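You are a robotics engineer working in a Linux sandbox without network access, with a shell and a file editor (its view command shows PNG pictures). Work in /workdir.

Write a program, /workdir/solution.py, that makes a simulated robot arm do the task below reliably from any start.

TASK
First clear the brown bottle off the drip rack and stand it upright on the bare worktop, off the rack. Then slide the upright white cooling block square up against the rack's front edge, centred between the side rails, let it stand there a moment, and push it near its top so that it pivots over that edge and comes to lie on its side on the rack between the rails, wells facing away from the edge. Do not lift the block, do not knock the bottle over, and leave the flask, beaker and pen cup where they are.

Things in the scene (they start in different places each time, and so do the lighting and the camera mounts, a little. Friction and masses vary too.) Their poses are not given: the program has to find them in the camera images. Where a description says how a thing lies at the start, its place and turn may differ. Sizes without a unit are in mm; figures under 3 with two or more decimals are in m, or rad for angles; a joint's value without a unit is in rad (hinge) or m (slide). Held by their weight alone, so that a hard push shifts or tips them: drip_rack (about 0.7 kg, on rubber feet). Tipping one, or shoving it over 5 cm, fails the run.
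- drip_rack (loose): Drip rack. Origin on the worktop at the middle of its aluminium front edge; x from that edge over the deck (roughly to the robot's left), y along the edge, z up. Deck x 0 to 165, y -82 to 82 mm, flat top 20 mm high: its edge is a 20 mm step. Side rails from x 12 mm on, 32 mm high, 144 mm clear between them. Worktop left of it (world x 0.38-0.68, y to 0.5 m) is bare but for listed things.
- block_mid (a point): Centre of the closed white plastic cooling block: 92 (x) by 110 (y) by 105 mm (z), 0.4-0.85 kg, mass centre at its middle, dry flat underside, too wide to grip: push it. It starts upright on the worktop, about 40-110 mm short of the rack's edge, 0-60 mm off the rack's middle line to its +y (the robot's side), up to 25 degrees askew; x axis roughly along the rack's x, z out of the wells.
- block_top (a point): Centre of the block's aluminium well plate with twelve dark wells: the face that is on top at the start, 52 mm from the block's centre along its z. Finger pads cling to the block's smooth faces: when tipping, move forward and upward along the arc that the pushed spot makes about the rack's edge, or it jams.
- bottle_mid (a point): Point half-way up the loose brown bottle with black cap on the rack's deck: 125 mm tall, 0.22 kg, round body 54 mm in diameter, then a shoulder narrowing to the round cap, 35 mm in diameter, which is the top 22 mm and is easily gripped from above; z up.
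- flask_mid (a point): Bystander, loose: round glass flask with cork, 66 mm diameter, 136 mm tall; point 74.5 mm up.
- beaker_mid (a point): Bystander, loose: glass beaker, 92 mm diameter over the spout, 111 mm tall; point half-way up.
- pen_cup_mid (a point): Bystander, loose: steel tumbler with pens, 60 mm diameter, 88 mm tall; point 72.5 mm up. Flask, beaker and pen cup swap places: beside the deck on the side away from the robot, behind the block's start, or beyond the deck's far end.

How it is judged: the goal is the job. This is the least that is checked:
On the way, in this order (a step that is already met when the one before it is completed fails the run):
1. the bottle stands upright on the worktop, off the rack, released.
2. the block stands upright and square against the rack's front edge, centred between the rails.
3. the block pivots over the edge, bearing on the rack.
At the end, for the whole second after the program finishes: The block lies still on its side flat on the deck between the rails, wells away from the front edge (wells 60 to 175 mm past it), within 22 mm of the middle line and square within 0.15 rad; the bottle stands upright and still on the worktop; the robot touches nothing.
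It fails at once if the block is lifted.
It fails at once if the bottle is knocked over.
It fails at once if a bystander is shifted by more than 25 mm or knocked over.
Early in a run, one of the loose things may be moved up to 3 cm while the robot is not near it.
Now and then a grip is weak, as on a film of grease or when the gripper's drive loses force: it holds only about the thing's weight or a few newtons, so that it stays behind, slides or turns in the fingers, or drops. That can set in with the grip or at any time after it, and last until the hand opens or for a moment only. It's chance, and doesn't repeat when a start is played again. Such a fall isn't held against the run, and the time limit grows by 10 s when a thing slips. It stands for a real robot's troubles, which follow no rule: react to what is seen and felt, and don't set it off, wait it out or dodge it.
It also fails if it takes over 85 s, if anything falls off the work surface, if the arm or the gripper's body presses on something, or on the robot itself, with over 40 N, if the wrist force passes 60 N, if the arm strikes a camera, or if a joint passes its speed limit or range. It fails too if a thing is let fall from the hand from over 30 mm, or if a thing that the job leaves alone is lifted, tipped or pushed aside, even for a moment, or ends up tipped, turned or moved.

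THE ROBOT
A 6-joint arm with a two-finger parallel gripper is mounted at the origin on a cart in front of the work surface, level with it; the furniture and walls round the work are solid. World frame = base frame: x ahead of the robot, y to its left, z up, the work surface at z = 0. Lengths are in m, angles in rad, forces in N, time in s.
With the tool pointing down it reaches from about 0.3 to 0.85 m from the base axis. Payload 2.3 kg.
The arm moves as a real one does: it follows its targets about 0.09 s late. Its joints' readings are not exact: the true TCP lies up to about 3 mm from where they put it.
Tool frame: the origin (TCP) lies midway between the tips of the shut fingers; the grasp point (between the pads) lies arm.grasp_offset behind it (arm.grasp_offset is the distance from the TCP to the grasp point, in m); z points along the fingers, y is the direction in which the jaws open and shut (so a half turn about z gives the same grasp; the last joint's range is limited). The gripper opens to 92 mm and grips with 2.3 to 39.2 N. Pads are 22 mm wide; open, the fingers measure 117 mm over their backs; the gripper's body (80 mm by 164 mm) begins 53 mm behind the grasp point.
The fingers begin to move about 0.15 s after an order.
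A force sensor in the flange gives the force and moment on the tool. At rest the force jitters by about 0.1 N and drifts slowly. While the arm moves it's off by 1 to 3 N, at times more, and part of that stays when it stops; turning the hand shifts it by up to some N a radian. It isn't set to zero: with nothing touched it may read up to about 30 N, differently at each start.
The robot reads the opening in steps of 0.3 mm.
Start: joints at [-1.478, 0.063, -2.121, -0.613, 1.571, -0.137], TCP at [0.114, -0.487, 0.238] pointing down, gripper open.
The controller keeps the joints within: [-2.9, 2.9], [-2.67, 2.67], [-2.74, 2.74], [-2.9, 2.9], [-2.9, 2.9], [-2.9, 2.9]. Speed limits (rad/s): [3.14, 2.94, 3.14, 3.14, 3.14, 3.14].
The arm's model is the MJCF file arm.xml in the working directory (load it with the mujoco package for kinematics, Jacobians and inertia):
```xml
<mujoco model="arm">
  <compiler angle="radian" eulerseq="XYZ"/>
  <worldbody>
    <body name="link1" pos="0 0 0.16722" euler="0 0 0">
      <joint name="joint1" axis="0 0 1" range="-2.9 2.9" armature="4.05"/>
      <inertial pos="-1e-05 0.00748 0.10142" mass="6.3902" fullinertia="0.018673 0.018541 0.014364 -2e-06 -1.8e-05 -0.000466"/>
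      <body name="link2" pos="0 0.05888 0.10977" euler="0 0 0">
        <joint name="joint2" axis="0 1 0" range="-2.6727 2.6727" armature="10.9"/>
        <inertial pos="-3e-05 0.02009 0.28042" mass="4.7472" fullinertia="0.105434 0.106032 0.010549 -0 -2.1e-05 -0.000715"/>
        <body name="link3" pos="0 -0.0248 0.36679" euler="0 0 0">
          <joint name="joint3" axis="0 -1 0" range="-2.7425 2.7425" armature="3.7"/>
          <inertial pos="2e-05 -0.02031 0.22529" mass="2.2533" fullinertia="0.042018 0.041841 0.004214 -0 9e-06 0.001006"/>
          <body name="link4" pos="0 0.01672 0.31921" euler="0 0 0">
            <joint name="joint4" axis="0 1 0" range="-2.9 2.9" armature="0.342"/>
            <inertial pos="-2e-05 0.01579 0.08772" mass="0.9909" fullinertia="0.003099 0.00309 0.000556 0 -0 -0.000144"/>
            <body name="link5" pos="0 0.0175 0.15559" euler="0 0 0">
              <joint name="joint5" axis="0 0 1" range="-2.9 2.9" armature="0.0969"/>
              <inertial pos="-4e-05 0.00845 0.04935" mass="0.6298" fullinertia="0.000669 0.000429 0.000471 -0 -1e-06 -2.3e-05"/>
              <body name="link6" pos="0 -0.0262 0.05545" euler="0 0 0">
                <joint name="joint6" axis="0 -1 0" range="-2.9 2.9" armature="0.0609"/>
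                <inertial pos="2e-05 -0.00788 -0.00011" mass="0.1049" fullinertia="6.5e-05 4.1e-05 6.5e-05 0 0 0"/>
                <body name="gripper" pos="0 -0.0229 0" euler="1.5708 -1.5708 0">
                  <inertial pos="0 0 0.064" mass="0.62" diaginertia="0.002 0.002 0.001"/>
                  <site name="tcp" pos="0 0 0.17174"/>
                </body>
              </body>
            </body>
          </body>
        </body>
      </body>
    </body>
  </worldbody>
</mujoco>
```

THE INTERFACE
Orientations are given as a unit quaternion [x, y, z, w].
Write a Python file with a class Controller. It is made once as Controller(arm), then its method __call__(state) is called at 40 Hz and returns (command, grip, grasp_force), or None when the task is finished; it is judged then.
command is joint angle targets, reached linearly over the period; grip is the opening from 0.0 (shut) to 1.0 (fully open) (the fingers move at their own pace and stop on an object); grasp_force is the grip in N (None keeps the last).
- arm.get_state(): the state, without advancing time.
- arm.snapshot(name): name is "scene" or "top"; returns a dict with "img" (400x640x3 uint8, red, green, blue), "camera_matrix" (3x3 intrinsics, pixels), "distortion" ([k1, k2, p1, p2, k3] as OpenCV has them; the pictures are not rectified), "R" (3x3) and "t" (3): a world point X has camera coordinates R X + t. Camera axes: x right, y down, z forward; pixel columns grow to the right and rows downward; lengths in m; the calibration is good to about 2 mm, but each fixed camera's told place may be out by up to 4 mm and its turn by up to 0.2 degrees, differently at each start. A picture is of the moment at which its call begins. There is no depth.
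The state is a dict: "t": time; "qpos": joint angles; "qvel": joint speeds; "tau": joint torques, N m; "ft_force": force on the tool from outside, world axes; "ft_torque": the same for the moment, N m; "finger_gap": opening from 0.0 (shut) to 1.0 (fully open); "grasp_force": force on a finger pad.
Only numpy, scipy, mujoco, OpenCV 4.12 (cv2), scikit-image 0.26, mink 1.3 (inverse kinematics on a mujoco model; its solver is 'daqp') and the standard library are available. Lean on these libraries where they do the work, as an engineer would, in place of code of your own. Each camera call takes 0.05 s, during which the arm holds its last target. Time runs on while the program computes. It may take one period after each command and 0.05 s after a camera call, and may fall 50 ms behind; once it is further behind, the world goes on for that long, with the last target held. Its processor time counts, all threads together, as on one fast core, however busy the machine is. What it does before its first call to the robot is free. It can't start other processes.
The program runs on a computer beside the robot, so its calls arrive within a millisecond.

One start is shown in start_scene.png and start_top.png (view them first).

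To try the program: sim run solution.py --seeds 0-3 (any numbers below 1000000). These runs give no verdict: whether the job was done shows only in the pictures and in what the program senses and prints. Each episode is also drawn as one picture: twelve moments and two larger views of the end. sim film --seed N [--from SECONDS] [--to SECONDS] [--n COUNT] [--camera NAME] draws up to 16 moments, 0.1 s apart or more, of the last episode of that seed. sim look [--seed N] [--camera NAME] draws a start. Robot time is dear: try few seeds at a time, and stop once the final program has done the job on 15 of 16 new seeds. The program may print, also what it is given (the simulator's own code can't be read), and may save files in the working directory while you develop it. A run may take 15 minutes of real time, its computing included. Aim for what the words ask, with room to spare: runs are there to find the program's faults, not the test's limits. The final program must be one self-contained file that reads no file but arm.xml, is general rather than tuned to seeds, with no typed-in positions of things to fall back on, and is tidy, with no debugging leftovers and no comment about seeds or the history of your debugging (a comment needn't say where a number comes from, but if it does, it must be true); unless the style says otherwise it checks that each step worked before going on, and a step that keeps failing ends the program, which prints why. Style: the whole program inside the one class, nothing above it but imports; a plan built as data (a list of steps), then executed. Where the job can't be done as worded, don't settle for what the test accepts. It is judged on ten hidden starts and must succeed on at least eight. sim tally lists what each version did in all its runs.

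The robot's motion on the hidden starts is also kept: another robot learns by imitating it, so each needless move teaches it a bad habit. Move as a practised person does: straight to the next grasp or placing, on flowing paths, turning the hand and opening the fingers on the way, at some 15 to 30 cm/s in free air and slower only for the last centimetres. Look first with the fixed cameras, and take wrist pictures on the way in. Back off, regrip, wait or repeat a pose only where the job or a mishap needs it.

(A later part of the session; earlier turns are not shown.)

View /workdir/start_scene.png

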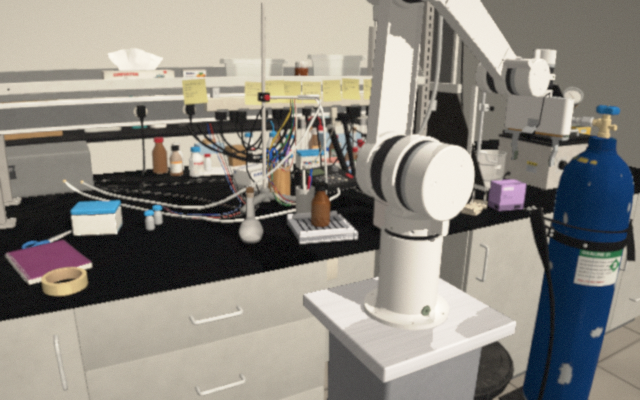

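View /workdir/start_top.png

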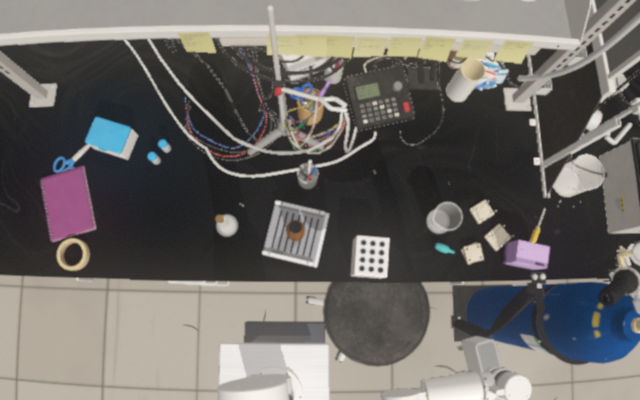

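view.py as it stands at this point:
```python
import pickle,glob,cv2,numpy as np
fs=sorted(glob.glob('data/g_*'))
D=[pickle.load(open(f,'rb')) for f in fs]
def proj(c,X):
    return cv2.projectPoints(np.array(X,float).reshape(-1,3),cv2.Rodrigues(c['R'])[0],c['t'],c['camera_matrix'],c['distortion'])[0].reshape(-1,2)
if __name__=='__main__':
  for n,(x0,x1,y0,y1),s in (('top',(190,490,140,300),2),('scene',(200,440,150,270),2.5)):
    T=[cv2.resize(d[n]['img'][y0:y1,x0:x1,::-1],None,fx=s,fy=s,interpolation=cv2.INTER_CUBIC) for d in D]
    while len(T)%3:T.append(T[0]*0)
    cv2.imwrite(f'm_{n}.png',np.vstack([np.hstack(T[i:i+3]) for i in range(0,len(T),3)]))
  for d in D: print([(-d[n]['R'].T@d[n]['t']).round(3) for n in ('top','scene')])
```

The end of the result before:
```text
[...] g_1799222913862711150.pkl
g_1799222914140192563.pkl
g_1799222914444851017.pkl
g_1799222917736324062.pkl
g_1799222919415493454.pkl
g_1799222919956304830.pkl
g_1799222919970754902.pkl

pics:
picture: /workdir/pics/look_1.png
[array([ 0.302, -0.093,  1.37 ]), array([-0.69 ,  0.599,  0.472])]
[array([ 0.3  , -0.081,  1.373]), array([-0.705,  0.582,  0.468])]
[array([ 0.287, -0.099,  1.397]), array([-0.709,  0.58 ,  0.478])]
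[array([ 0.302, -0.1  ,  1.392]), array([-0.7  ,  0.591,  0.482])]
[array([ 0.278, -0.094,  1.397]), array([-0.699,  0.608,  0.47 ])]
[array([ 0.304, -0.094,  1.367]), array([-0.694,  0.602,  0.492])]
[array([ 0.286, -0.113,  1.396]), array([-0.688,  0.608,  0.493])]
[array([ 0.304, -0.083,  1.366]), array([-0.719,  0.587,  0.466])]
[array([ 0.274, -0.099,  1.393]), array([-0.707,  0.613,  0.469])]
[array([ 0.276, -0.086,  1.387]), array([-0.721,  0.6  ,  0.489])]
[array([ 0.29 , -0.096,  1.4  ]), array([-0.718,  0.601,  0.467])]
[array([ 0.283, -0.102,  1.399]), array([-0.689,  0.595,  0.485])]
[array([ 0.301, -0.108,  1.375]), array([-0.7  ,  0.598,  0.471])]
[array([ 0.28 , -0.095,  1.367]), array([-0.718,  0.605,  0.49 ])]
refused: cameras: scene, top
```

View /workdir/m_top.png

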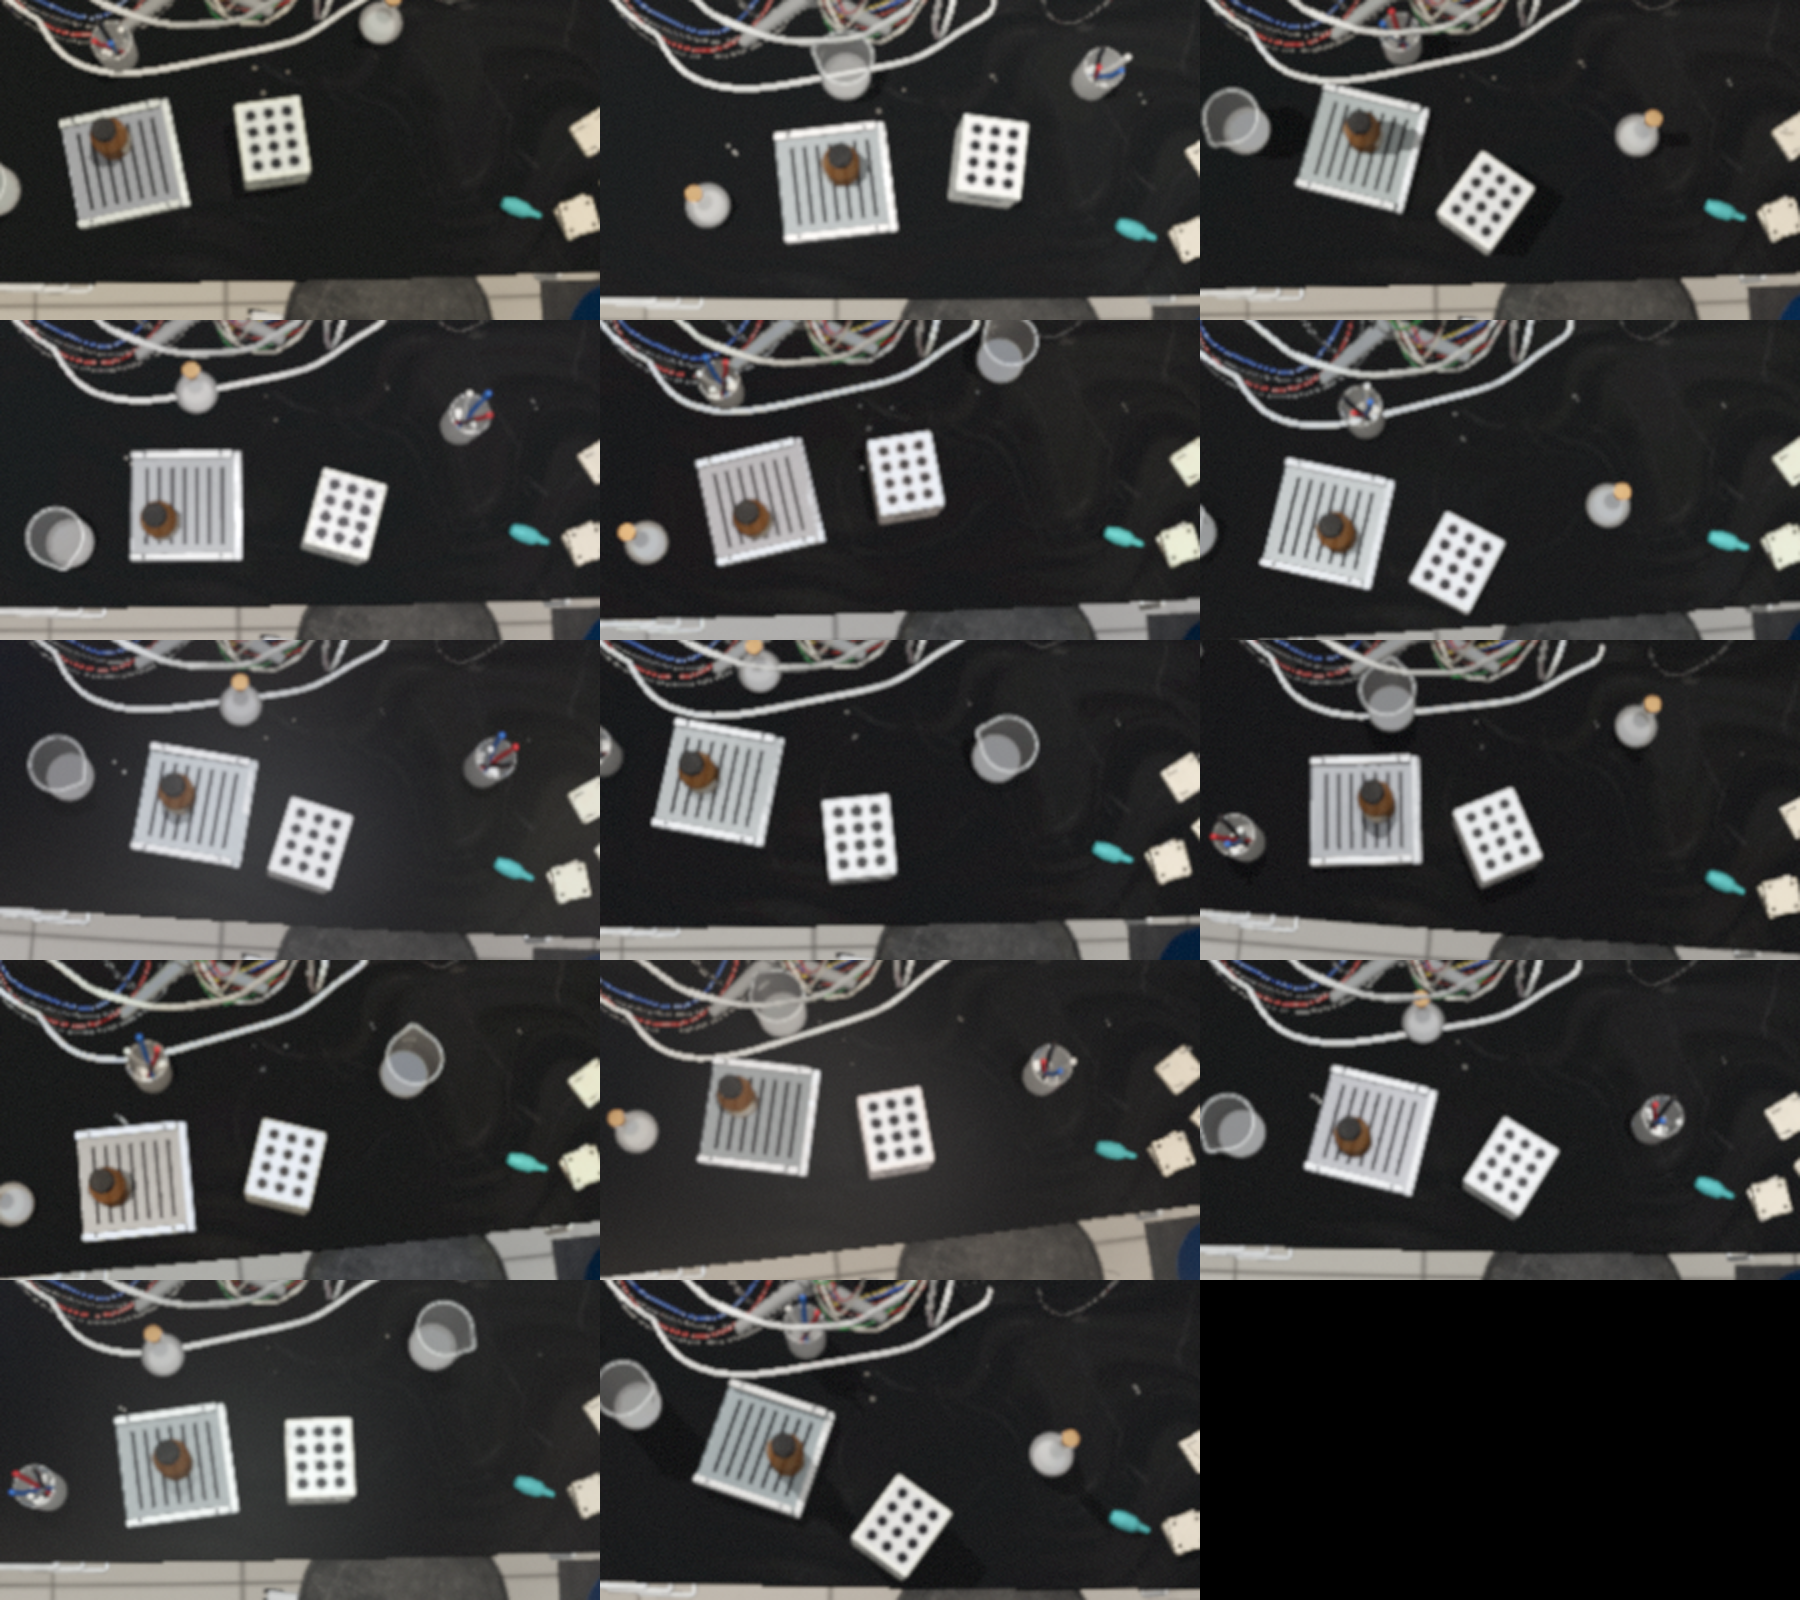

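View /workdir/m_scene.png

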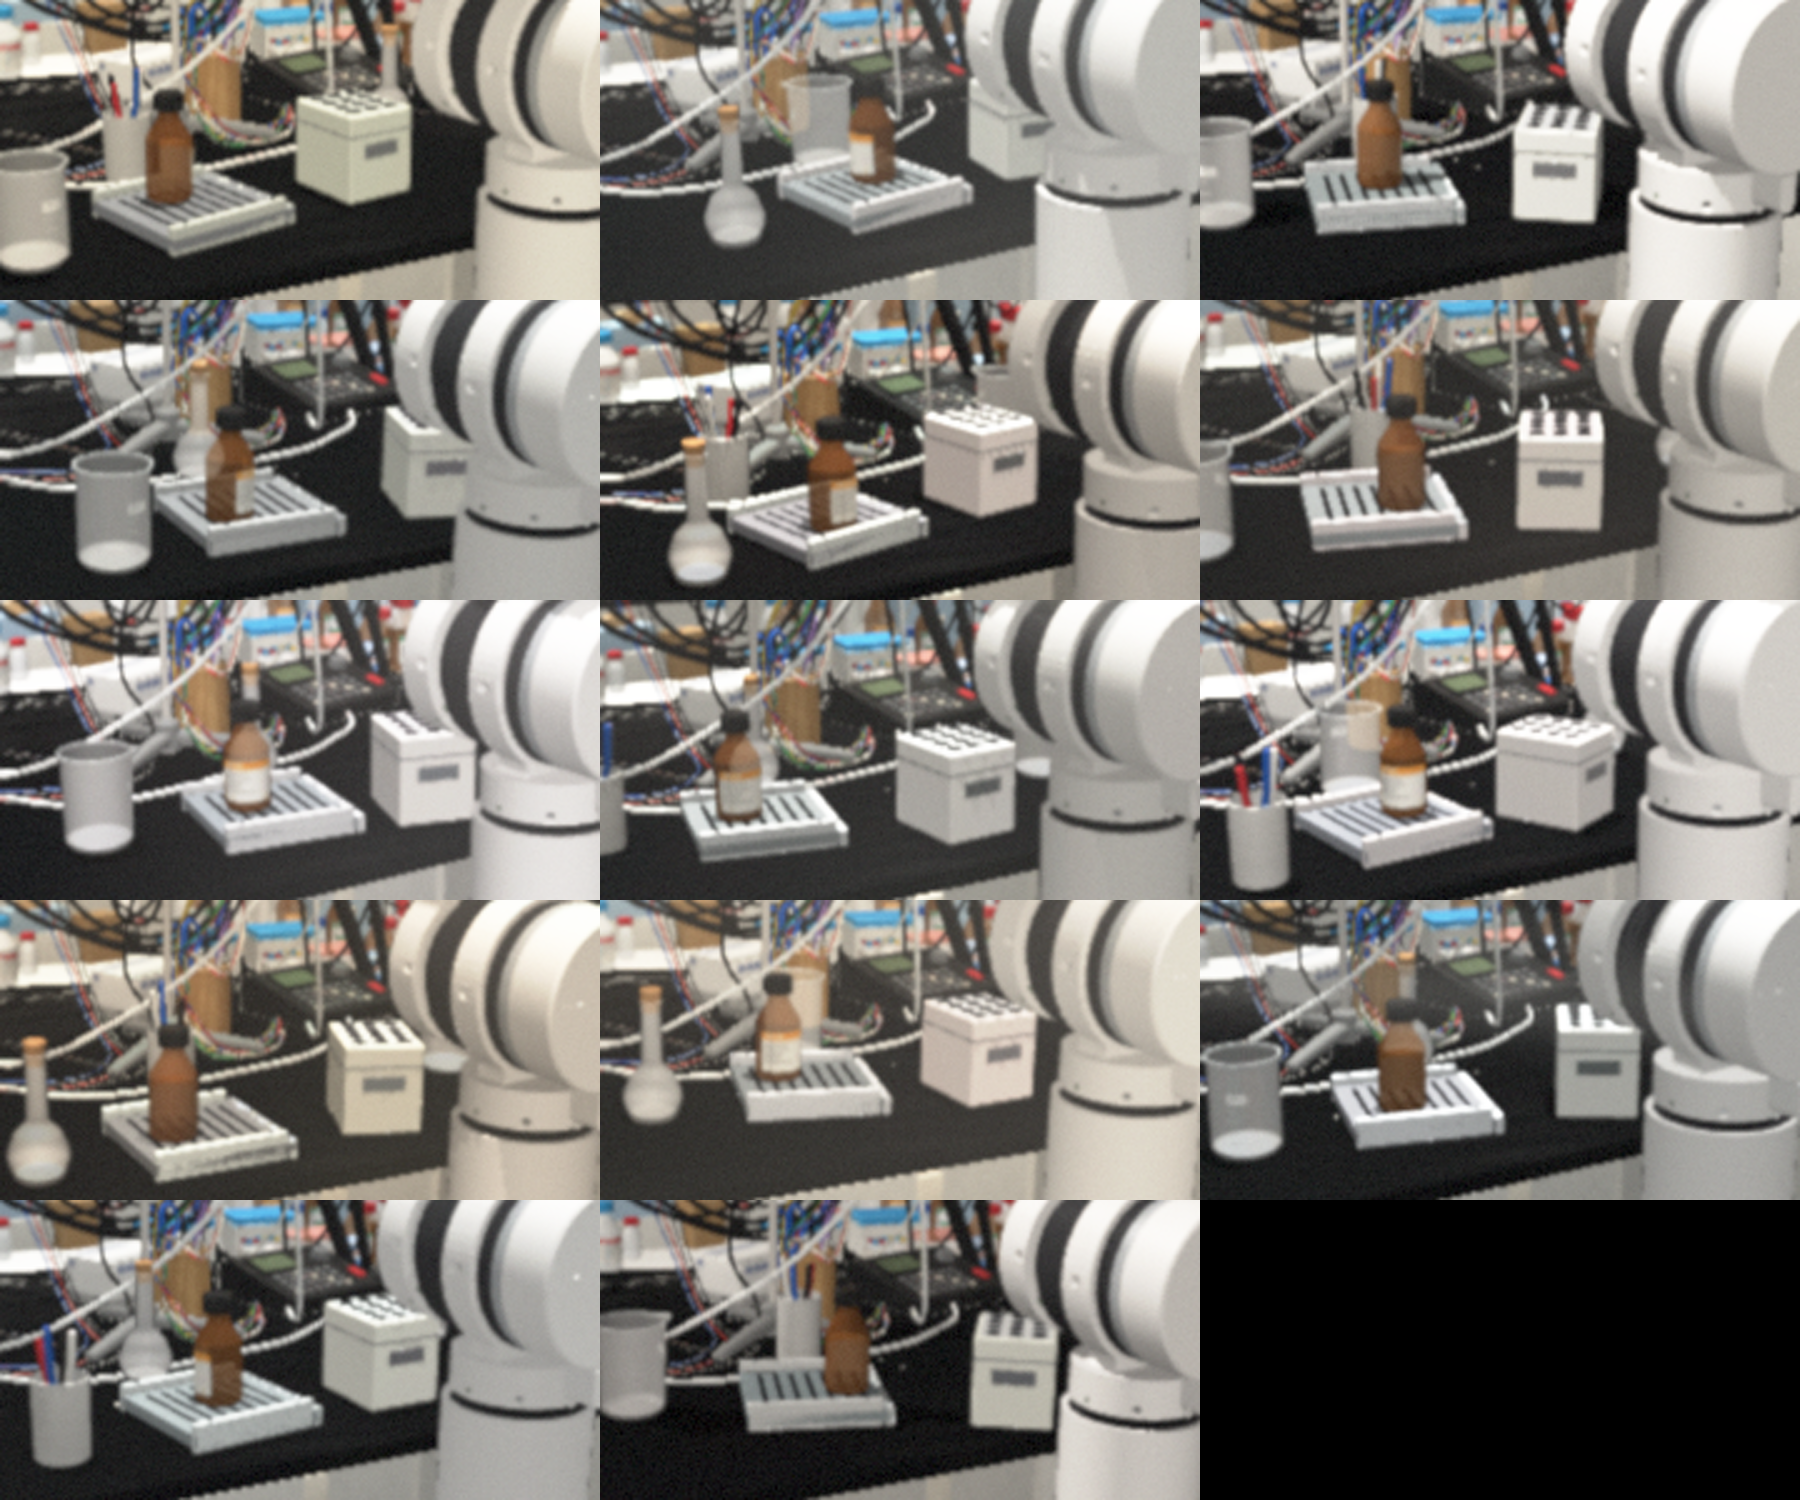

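```bash
cd /workdir; cat > ortho.py <<'E'
from view import *
def ortho(c,z,x0=.3,x1=.85,y0=-.55,y1=.55,r=.001):
    xs=np.arange(x1,x0,-r);ys=np.arange(y1,y0,-r)
    X,Y=np.meshgrid(xs,ys,indexing='ij')
    P=np.stack([X,Y,0*X+z],-1)@c['R'].T+c['t']
    u=P[...,:2]/P[...,2:];u=u*(1+c['distortion'][0]*(u**2).sum(-1,keepdims=True))
    K=c['camera_matrix'];u=(u*K[0,0]+K[:2,2]).astype('f4')
    return cv2.remap(c['img'],u[...,0],u[...,1],cv2.INTER_CUBIC)
if __name__=='__main__':
    T=[]
    for d in D[:12]:
        o=ortho(d['top'],0.0,r=.00175)[...,::-1].copy()
        for x in np.arange(.3,.86,.1):
            for y in np.arange(-.5,.51,.1): cv2.circle(o,(int((.55-y)/.00175),int((.85-x)/.00175)),1,(0,255,0) if abs(y)>.01 else (0,0,255),-1)
        T.append(o)
    cv2.imwrite('m.png',np.vstack([np.hstack(T[i:i+3]) for i in range(0,12,3)]))
    T=[ortho(D[i]['top'],z,.38,.68,-.25,.2,.0005)[...,::-1] for i in (3,8) for z in (.02,.105)]
    cv2.imwrite('m2.png',np.vstack([np.hstack(T[:2]),np.hstack(T[2:])]))
E
python ortho.py
```

View /workdir/m.png

View /workdir/m2.png

View /workdir/pics/look_1.png

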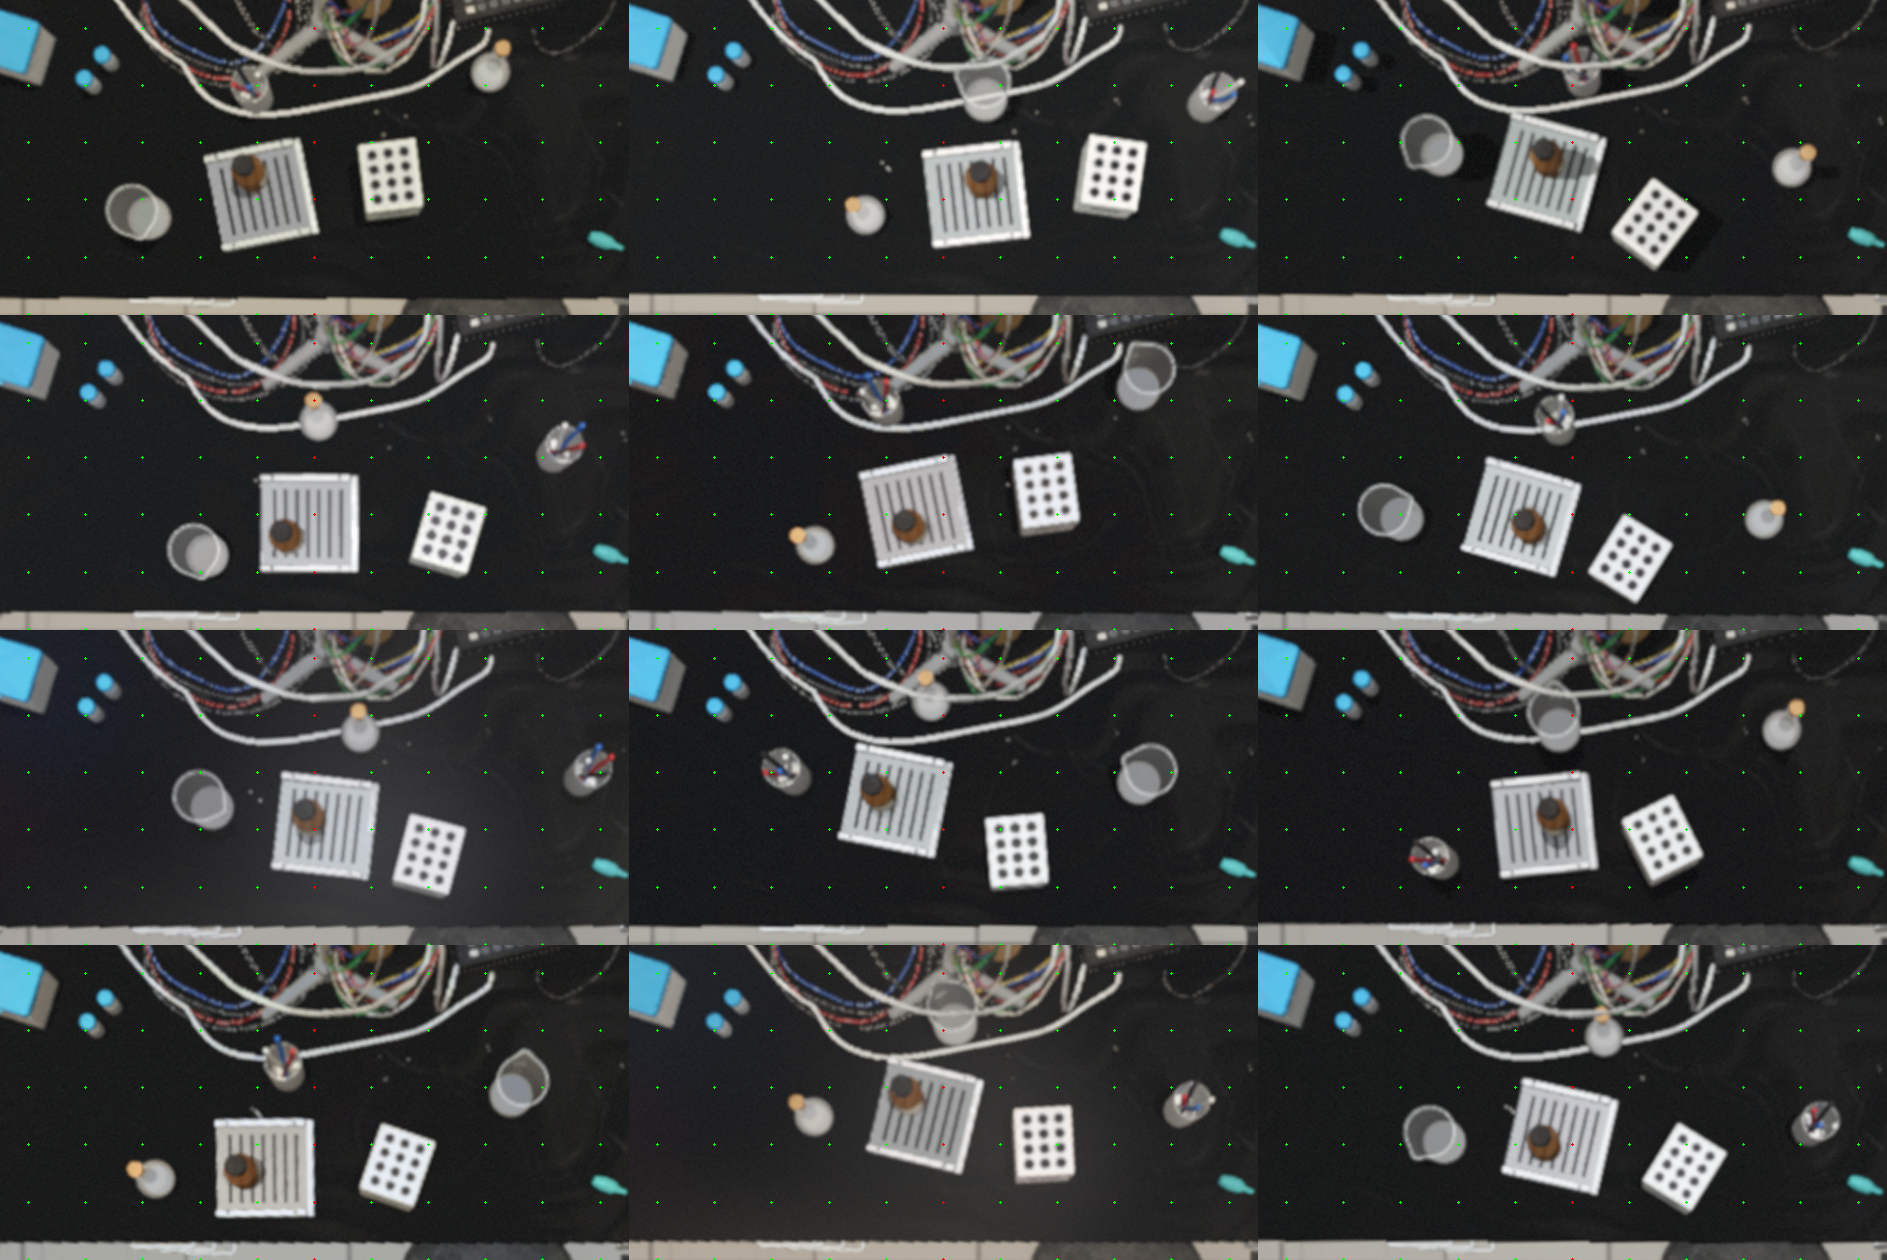

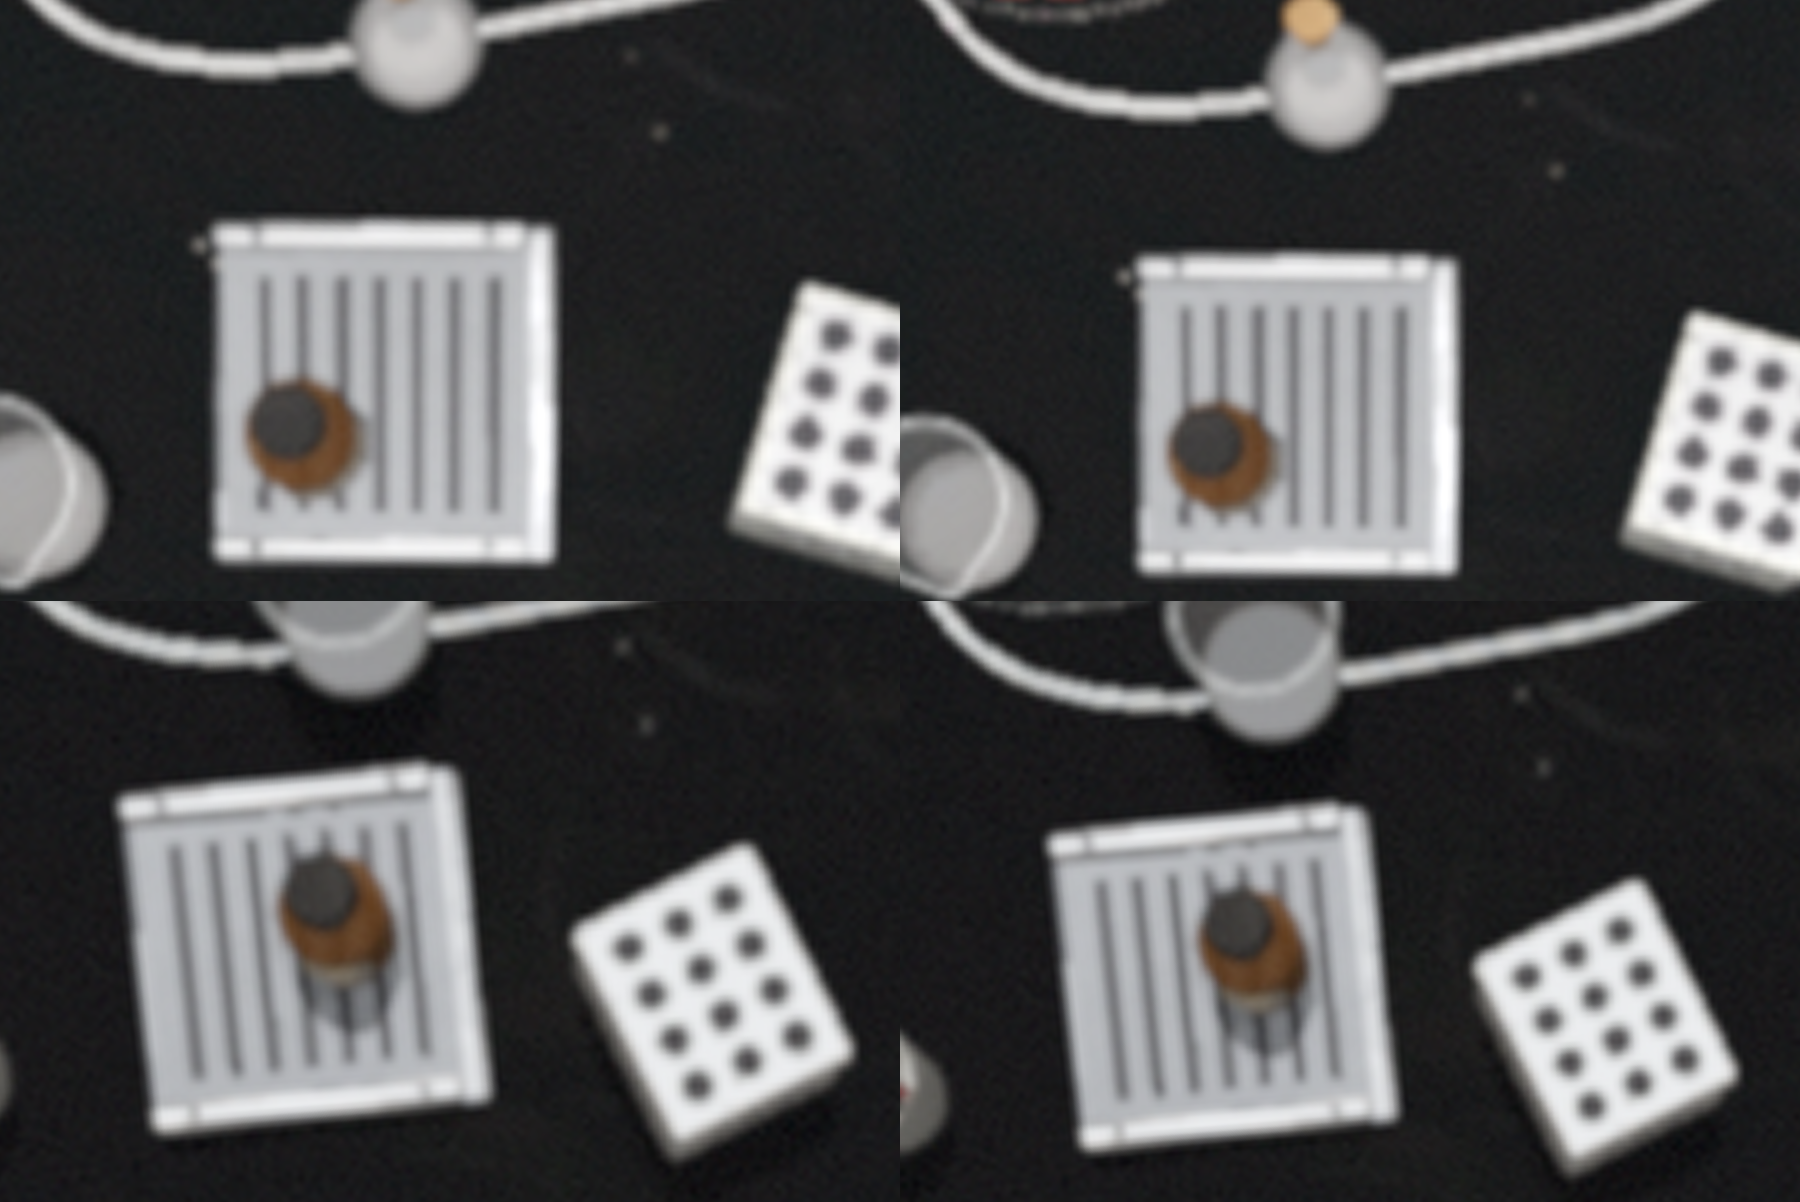

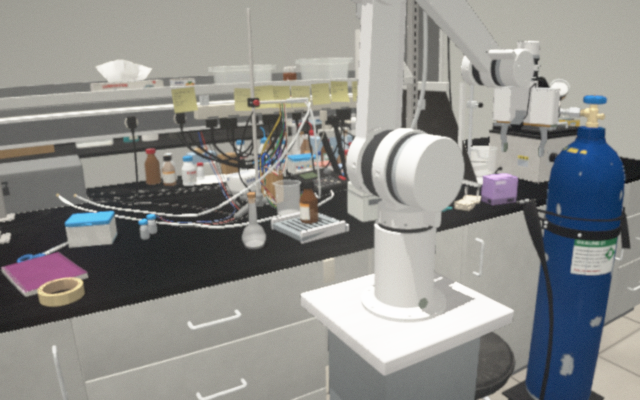

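```bash
cd /workdir; cat > t1.py <<'E'
from ortho import *
import mujoco
np.set_printoptions(precision=3,suppress=True)
for box in ((.72,.9,.3,.65),(.35,.6,-.7,-.45)):
  G=[cv2.cvtColor(ortho(d['top'],0.01,*box),cv2.COLOR_RGB2GRAY).astype('f4') for d in D]
  S=[]
  for g in G:
    w=np.eye(2,3,dtype='f4');cc,w=cv2.findTransformECC(G[0],g,w,cv2.MOTION_TRANSLATION,(3,100,1e-5),None,9);S.append(w[:,2])
  S=np.array(S);print((S-S.mean(0)).T.round(1),S.std(0))
m=mujoco.MjModel.from_xml_path('arm.xml');d=mujoco.MjData(m);d.qpos[:]=D[0]['state']['qpos'];mujoco.mj_forward(m,d)
print(d.site_xmat.reshape(3,3),d.site_xpos,d.xpos)
T=[cv2.resize(d['scene']['img'][30:180,470:630,::-1],None,fx=4,fy=4,interpolation=cv2.INTER_CUBIC) for d in D[:3]]
cv2.imwrite('m.png',np.hstack(T))
E
python t1.py
```

View /workdir/m.png

```text
[[-3.9  0.6 -2.2  4.   2.2  2.   0.4 -1.6 -0.9  0.9 -1.  -1.8 -0.3  1.6]
 [ 3.5 -3.6 -4.4  2.4  1.3  4.5  0.1 -0.6 -6.4  0.6 -0.2 -1.7 -2.3  6.9]] [2.012 3.48 ]
[[-5.   0.4 -0.6  4.9 -0.3 -1.6  3.4  0.1 -0.7  1.6 -2.1 -2.   1.1  0.9]
 [ 2.6 -1.9 -3.2 -1.1  1.9  6.3 -2.7 -3.1 -5.   1.4  0.3  1.  -1.6  5.1]] [2.345 3.134]
[[ 0.228 -0.974 -0.   ]
 [-0.974 -0.228  0.002]
 [-0.002 -0.    -1.   ]] [[ 0.114 -0.486  0.238]] [[ 0.     0.     0.   ]
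 [ 0.     0.     0.167]
 [ 0.059  0.005  0.277]
 [ 0.036 -0.02   0.643]
 [ 0.077 -0.278  0.459]
 [ 0.109 -0.432  0.459]
 [ 0.114 -0.487  0.432]
 [ 0.114 -0.487  0.409]]
```

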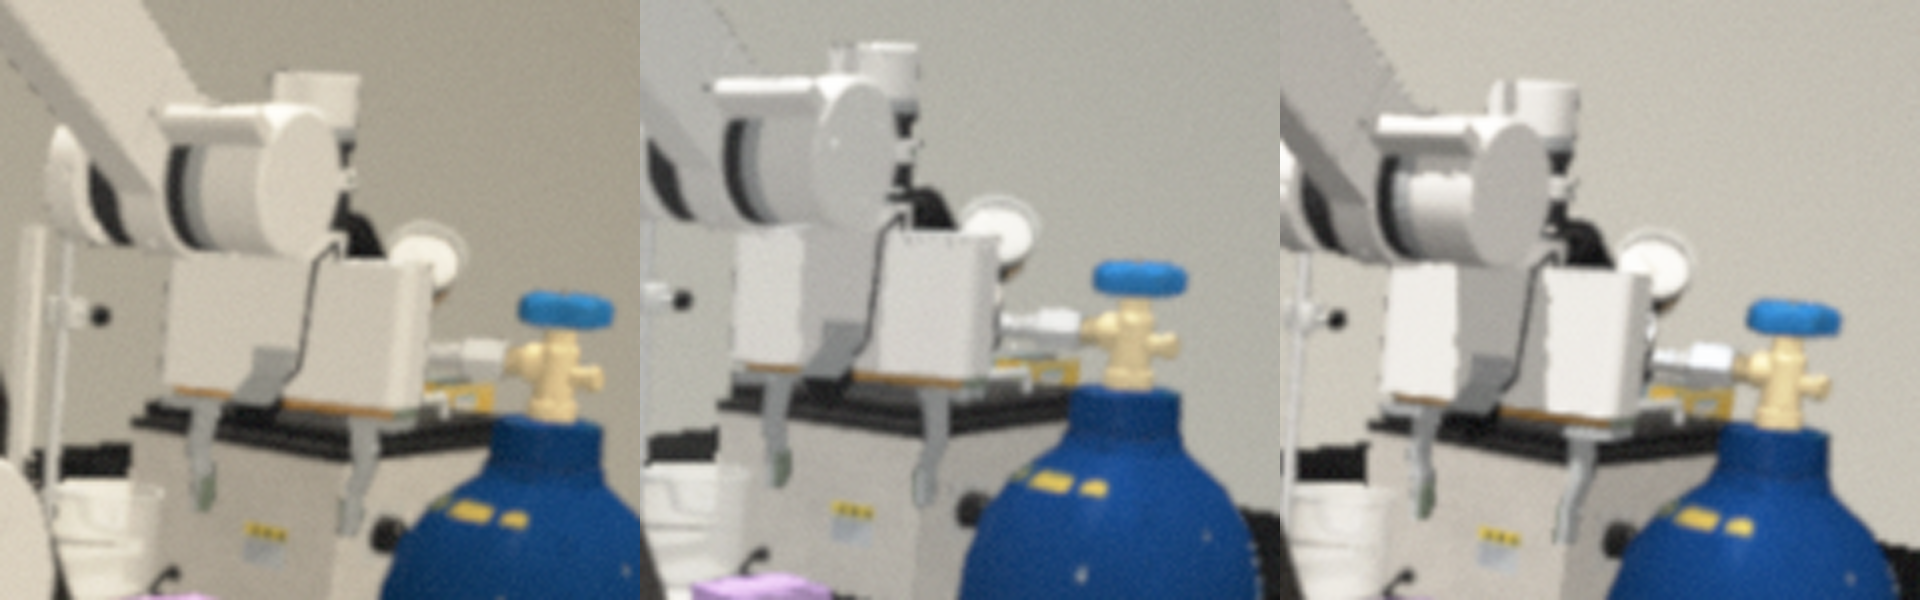

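```bash
cd /workdir; cat > t2.py <<'E'
from ortho import *
np.set_printoptions(precision=3,suppress=True,linewidth=200)
def patch(c,pose,z,xs,ys):
    X,Y=np.meshgrid(xs,ys,indexing='ij');co,s=np.cos(pose[2]),np.sin(pose[2])
    P=np.stack([pose[0]+co*X-s*Y,pose[1]+s*X+co*Y,0*X+z],-1)@c['R'].T+c['t']
    u=P[...,:2]/P[...,2:];u=u*(1+c['distortion'][0]*(u**2).sum(-1,keepdims=True))
    K=c['camera_matrix'];u=(u*K[0,0]+K[:2,2]).astype('f4')
    return cv2.remap(c['img'],u[...,0],u[...,1],cv2.INTER_CUBIC)
R=[];B=[]
for d in D:
  for z,L,lo,hi in ((.02,R,22000,34000),(.105,B,9000,14000)):
    g=ortho(d['top'],z).mean(-1)
    m=cv2.morphologyEx(cv2.morphologyEx((g>100).astype('u1'),cv2.MORPH_CLOSE,np.ones((7,7))),cv2.MORPH_OPEN,np.ones((3,3)))
    cs,_=cv2.findContours(m,cv2.RETR_EXTERNAL,cv2.CHAIN_APPROX_NONE)
    for c in cs:
      r=cv2.minAreaRect(c);a=cv2.contourArea(c)
      if lo<a<hi and a>.88*r[1][0]*r[1][1] and r[0][1]>200:
        ang=(-r[2]+45)%90-45
        p=(.85-r[0][1]/1e3,.55-r[0][0]/1e3,np.radians(90+ang));print(z,np.array(p),np.array(r[1]),ang)
        L.append(patch(d['top'],p,z,np.arange(-100,101)/1e3,np.arange(-100,101)/1e3))
out=[]
for L in (R,B):
  g0=L[3].mean(-1).astype('f4');A=[]
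  for p in L:
    w=np.eye(2,3,dtype='f4');cc,w=cv2.findTransformECC(g0,p.mean(-1).astype('f4'),w,cv2.MOTION_EUCLIDEAN,(3,100,1e-5),None,5)
    A.append(cv2.warpAffine(p,w,(201,201),flags=cv2.WARP_INVERSE_MAP|1))
  M=np.median(A,0);out.append(cv2.resize(M[...,::-1].astype('u1'),None,fx=4,fy=4));g=M.mean(-1)
  if L is R: print(g[:,130:150].mean(1).astype(int));print(g[[43+19*k for k in (3,4,5)]].mean(0).astype(int));print(g[40:160].min(0).astype(int))
  else:
    from skimage.measure import label,regionprops
    for r in regionprops(label(g<150)): print(np.array(r.centroid)-100,r.equivalent_diameter_area)
    print(g[:,100].astype(int),g[112].astype(int))
cv2.imwrite('m.png',np.hstack(out))
E
python t2.py
```

View /workdir/m.png

```text
0.02 [0.508 0.091 1.769] [172.669 172.399] 11.383857727050781
0.105 [ 0.521 -0.131  1.698] [123.756  97.637] 7.305755615234375
0.02 [0.319 0.194 1.571] [ 35. 713.] 0.0
0.02 [ 0.508 -0.057  1.687] [174.229 173.456] 6.666656494140625
0.105 [ 0.524 -0.276  1.424] [104.856 129.036] -8.426968574523926
0.02 [0.318 0.191 1.571] [ 34. 718.] 0.0
0.105 [ 0.447 -0.139  0.919] [ 98.07  120.387] -37.333194732666016
0.02 [0.484 0.008 1.571] [173. 174.] 0.0
0.105 [ 0.454 -0.224  1.279] [ 98.56  122.314] -16.69924545288086
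0.02 [0.505 0.046 1.776] [172.891 171.683] 11.738571166992188
0.105 [ 0.519 -0.174  1.705] [124.972  99.206] 7.696044921875
0.02 [0.495 0.087 1.289] [173.559 171.259] -16.144338607788086
0.105 [ 0.416 -0.1    1.011] [ 97.413 116.123] -32.092594146728516
0.02 [ 0.505 -0.02   1.457] [173.583 174.045] -6.540385723114014
0.105 [ 0.443 -0.193  1.313] [ 98.38  121.511] -14.796761512756348
0.105 [ 0.452 -0.125  1.654] [118.921  98.492] 4.763648986816406
0.02 [0.319 0.19  1.571] [ 36. 720.] 0.0
0.02 [0.507 0.048 1.675] [173.544 171.99 ] 5.9700164794921875
0.105 [ 0.47  -0.153  2.034] [118.064  99.281] 26.565048217773438
0.02 [0.465 0.085 1.584] [185.223 173.308] 0.7392578125
0.105 [ 0.449 -0.14   1.236] [ 97.694 121.306] -19.179006576538086
0.105 [ 0.487 -0.169  1.63 ] [124.138  99.005] 3.366455078125
0.02 [0.514 0.025 1.344] [183.26  173.217] -12.994617462158203
0.105 [ 0.447 -0.187  1.016] [ 97.619 120.738] -31.759479522705078
0.02 [0.318 0.191 1.571] [ 34. 719.] 0.0
0.02 [0.478 0.027 1.693] [173.277 173.966] 6.981056213378906
0.105 [ 0.469 -0.183  1.588] [122.068  98.589] 0.987762451171875
0.105 [ 0.406 -0.163  0.948] [ 97.045 118.56 ] -35.65532684326172
Traceback (most recent call last):
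  File "/workdir/t2.py", line 25, in <module>
    w=np.eye(2,3,dtype='f4');cc,w=cv2.findTransformECC(g0,p.mean(-1).astype('f4'),w,cv2.MOTION_EUCLIDEAN,(3,100,1e-5),None,5)
                                  ~~~~~~~~~~~~~~~~~~~~^^^^^^^^^^^^^^^^^^^^^^^^^^^^^^^^^^^^^^^^^^^^^^^^^^^^^^^^^^^^^^^^^^^^^^^
cv2.error: OpenCV(4.12.0) /io/opencv/modules/video/src/ecc.cpp:589: error: (-7:Iterations do not converge) The algorithm stopped before its convergence. The correlation is going to be minimized. Images may be uncorrelated or non-overlapped in function 'findTransformECC'
```

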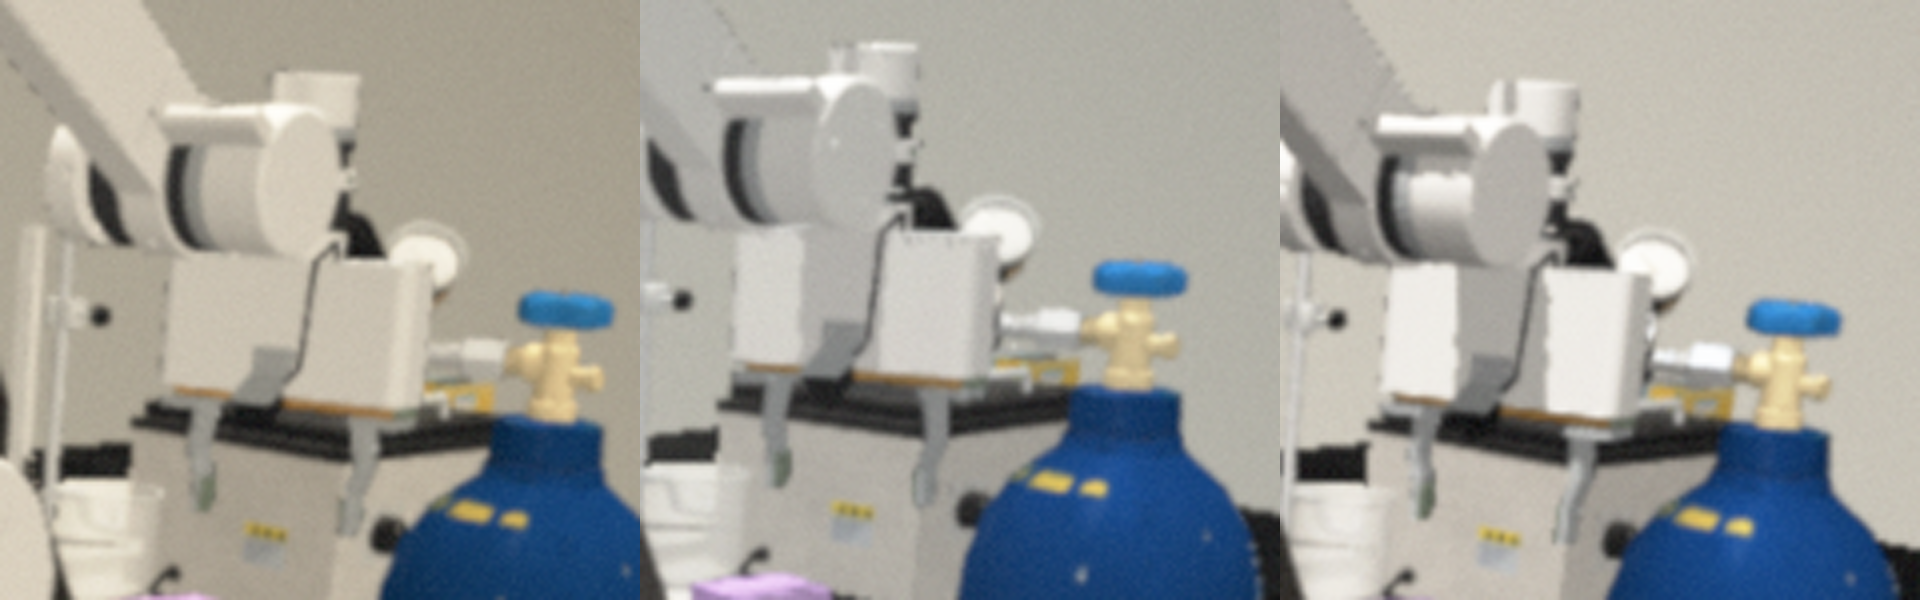

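```bash
cd /workdir; sed -i 's/and r\[0\]\[1\]>200/and 200<r[0][1]<480/; s/;print(z,np.array(p).*$//; s/g0=L\[3\]/g0=L[2]/' t2.py; python t2.py
```

View /workdir/m.png

```text
[ 29  30  30  30  30  29  29  29  29  29  31  37  53  75 100 127 155 178 198 215 224 229 232 232 230 227 222 215 208 202 198 195 194 193 192 193 192 191 190 185 178 170 158 146 135 129 130 138 150
 163 174 182 187 190 191 192 191 189 184 178 169 157 144 134 128 129 136 146 158 169 178 183 187 189 189 188 185 181 175 166 154 142 130 123 122 129 140 153 164 172 178 182 183 182 180 178 173 167
 157 146 134 124 120 125 135 147 157 165 171 174 176 176 175 173 170 166 159 150 140 128 118 113 114 120 130 142 153 161 166 170 172 173 173 172 169 163 154 143 130 120 115 117 125 136 149 160 169
 176 181 184 186 186 185 182 176 166 154 140 128 123 125 133 145 159 170 179 184 188 189 190 191 191 191 192 192 192 192 191 189 185 177 164 148 129 105  84  64  47  36  29  27  27  27  27  27  28
  28  28  27  27  26]
[ 16  27  27  27  27  27  27  27  27  27  28  35  49  68  93 117 143 168 188 206 219 227 232 233 231 225 217 206 196 186 179 176 176 179 182 184 185 186 186 184 181 178 172 165 159 153 148 145 143
 142 142 142 142 142 142 141 140 139 139 138 138 138 137 137 137 137 138 138 138 138 138 138 138 137 137 137 137 137 137 135 133 131 130 129 128 127 126 124 122 120 118 117 115 113 111 108 105 102
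 100  99  99  99  99 100  99  99  97  96  96  97  96  95  96  97  99 101 103 104 105 106 107 108 108 108 108 110 111 112 113 115 116 118 119 121 123 123 125 126 128 130 132 135 137 138 139 140 141
 141 140 140 140 141 142 142 143 144 146 149 154 160 166 173 180 185 189 192 193 193 193 194 195 198 203 209 218 226 231 235 236 234 229 220 205 185 160 134 106  81  60  43  35  30  27  27  27  27
  26  27  27  27  27]
[ 14  26  26  26  26  26  26  25  25  25  26  29  41  62  84 108 131 151 167 176 184 190 195 197 196 192 188 184 179 175 174 173 175 177 181 182 184 185 185 183 178 172 165 158 150 141 134 129 127
 125 125 125 125 125 125 125 124 124 123 122 121 121 121 121 121 121 120 120 120 120 120 120 120 120 120 120 118 117 115 115 113 111 109 108 108 107 103  99  95  92  88  85  83  80  79  79  79  80
  80  80  81  82  83  83  81  81  81  80  80  80  82  84  85  86  86  86  87  88  90  92  93  94  95  96  98  98  98  98  98  98  98  98  98  99 100 102 105 109 111 112 116 119 120 121 121 122 121
 121 121 122 122 122 123 124 125 126 128 132 138 146 155 165 174 182 187 190 191 191 192 192 192 192 195 198 200 200 200 199 200 200 198 195 187 171 150 126 101  76  56  41  32  28  26  26  25  25
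  25  25  25  25  26]
[0.001 0.64 ] 194.40240782158307
[-26.22  -38.712] 12.257335203001883
[-26.048 -14.5  ] 12.666024736934256
[-26.289   9.397] 12.412170838050638
[-26.256  33.364] 12.412170838050638
[ -0.23 -38.73] 12.463355264843006
[ -0.322 -14.678] 12.257335203001883
[-0.246  9.541] 12.463355264843006
[-0.322 33.339] 12.257335203001883
[ 25.825 -38.7  ] 12.360774464742066
[ 25.697 -14.613] 12.309163489997376
[25.661  9.364] 12.412170838050638
[25.658 33.417] 12.360774464742066
[ 25  27  27  27  26  27  26  27  27  28  27  27  27  27  26  26  26  27  27  28  28  28  27  28  28  27  27  27  27  27  27  27  27  27  27  27  27  27  27  27  28  27  27  28  27  26  25  26  33
  49  68  96 127 156 181 202 216 226 232 235 236 237 237 237 236 234 231 228 224 221 217 214 212 210 209 209 211 214 219 222 226 229 232 235 237 238 238 238 238 236 235 233 230 227 224 221 217 212
 209 207 208 210 213 217 221 225 228 231 234 236 237 238 238 238 238 237 236 235 234 230 226 221 216 211 206 205 206 207 210 213 217 222 227 231 234 236 237 237 237 236 236 234 230 225 217 202 181
 156 125  93  65  45  36  31  30  29  29  29  29  29  29  29  28  28  28  29  29  29  30  30  30  30  30  30  29  30  30  30  30  30  30  30  31  31  31  31  30  30  30  29  29  29  30  30  30  30
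  30  30  30  29  28] [ 21  26  27  27  29  29  29  29  29  29  28  27  28  27  27  27  27  27  28  28  28  28  28  27  27  28  28  28  28  28  27  27  27  28  27  28  29  38  52  76 104 134 163 185 204 218 227 231 235
 237 237 237 237 237 237 236 235 233 232 231 230 230 230 230 231 233 235 236 237 237 237 238 238 238 238 238 237 237 237 237 236 235 234 233 233 232 230 230 230 232 233 234 236 237 237 238 238 238
 238 238 238 238 238 237 236 235 234 233 232 231 232 232 233 234 235 236 237 237 238 238 238 238 238 238 238 238 237 237 237 236 235 234 233 233 233 233 234 234 235 236 237 238 238 238 238 237 236
 234 233 231 225 215 203 185 166 147 128 116 108 104 102  94  83  72  60  48  39  33  30  28  28  28  28  28  28  28  28  28  28  28  28  29  28  27  27  27  28  28  29  29  30  29  29  29  29  29
  29  28  28  26  26]
```

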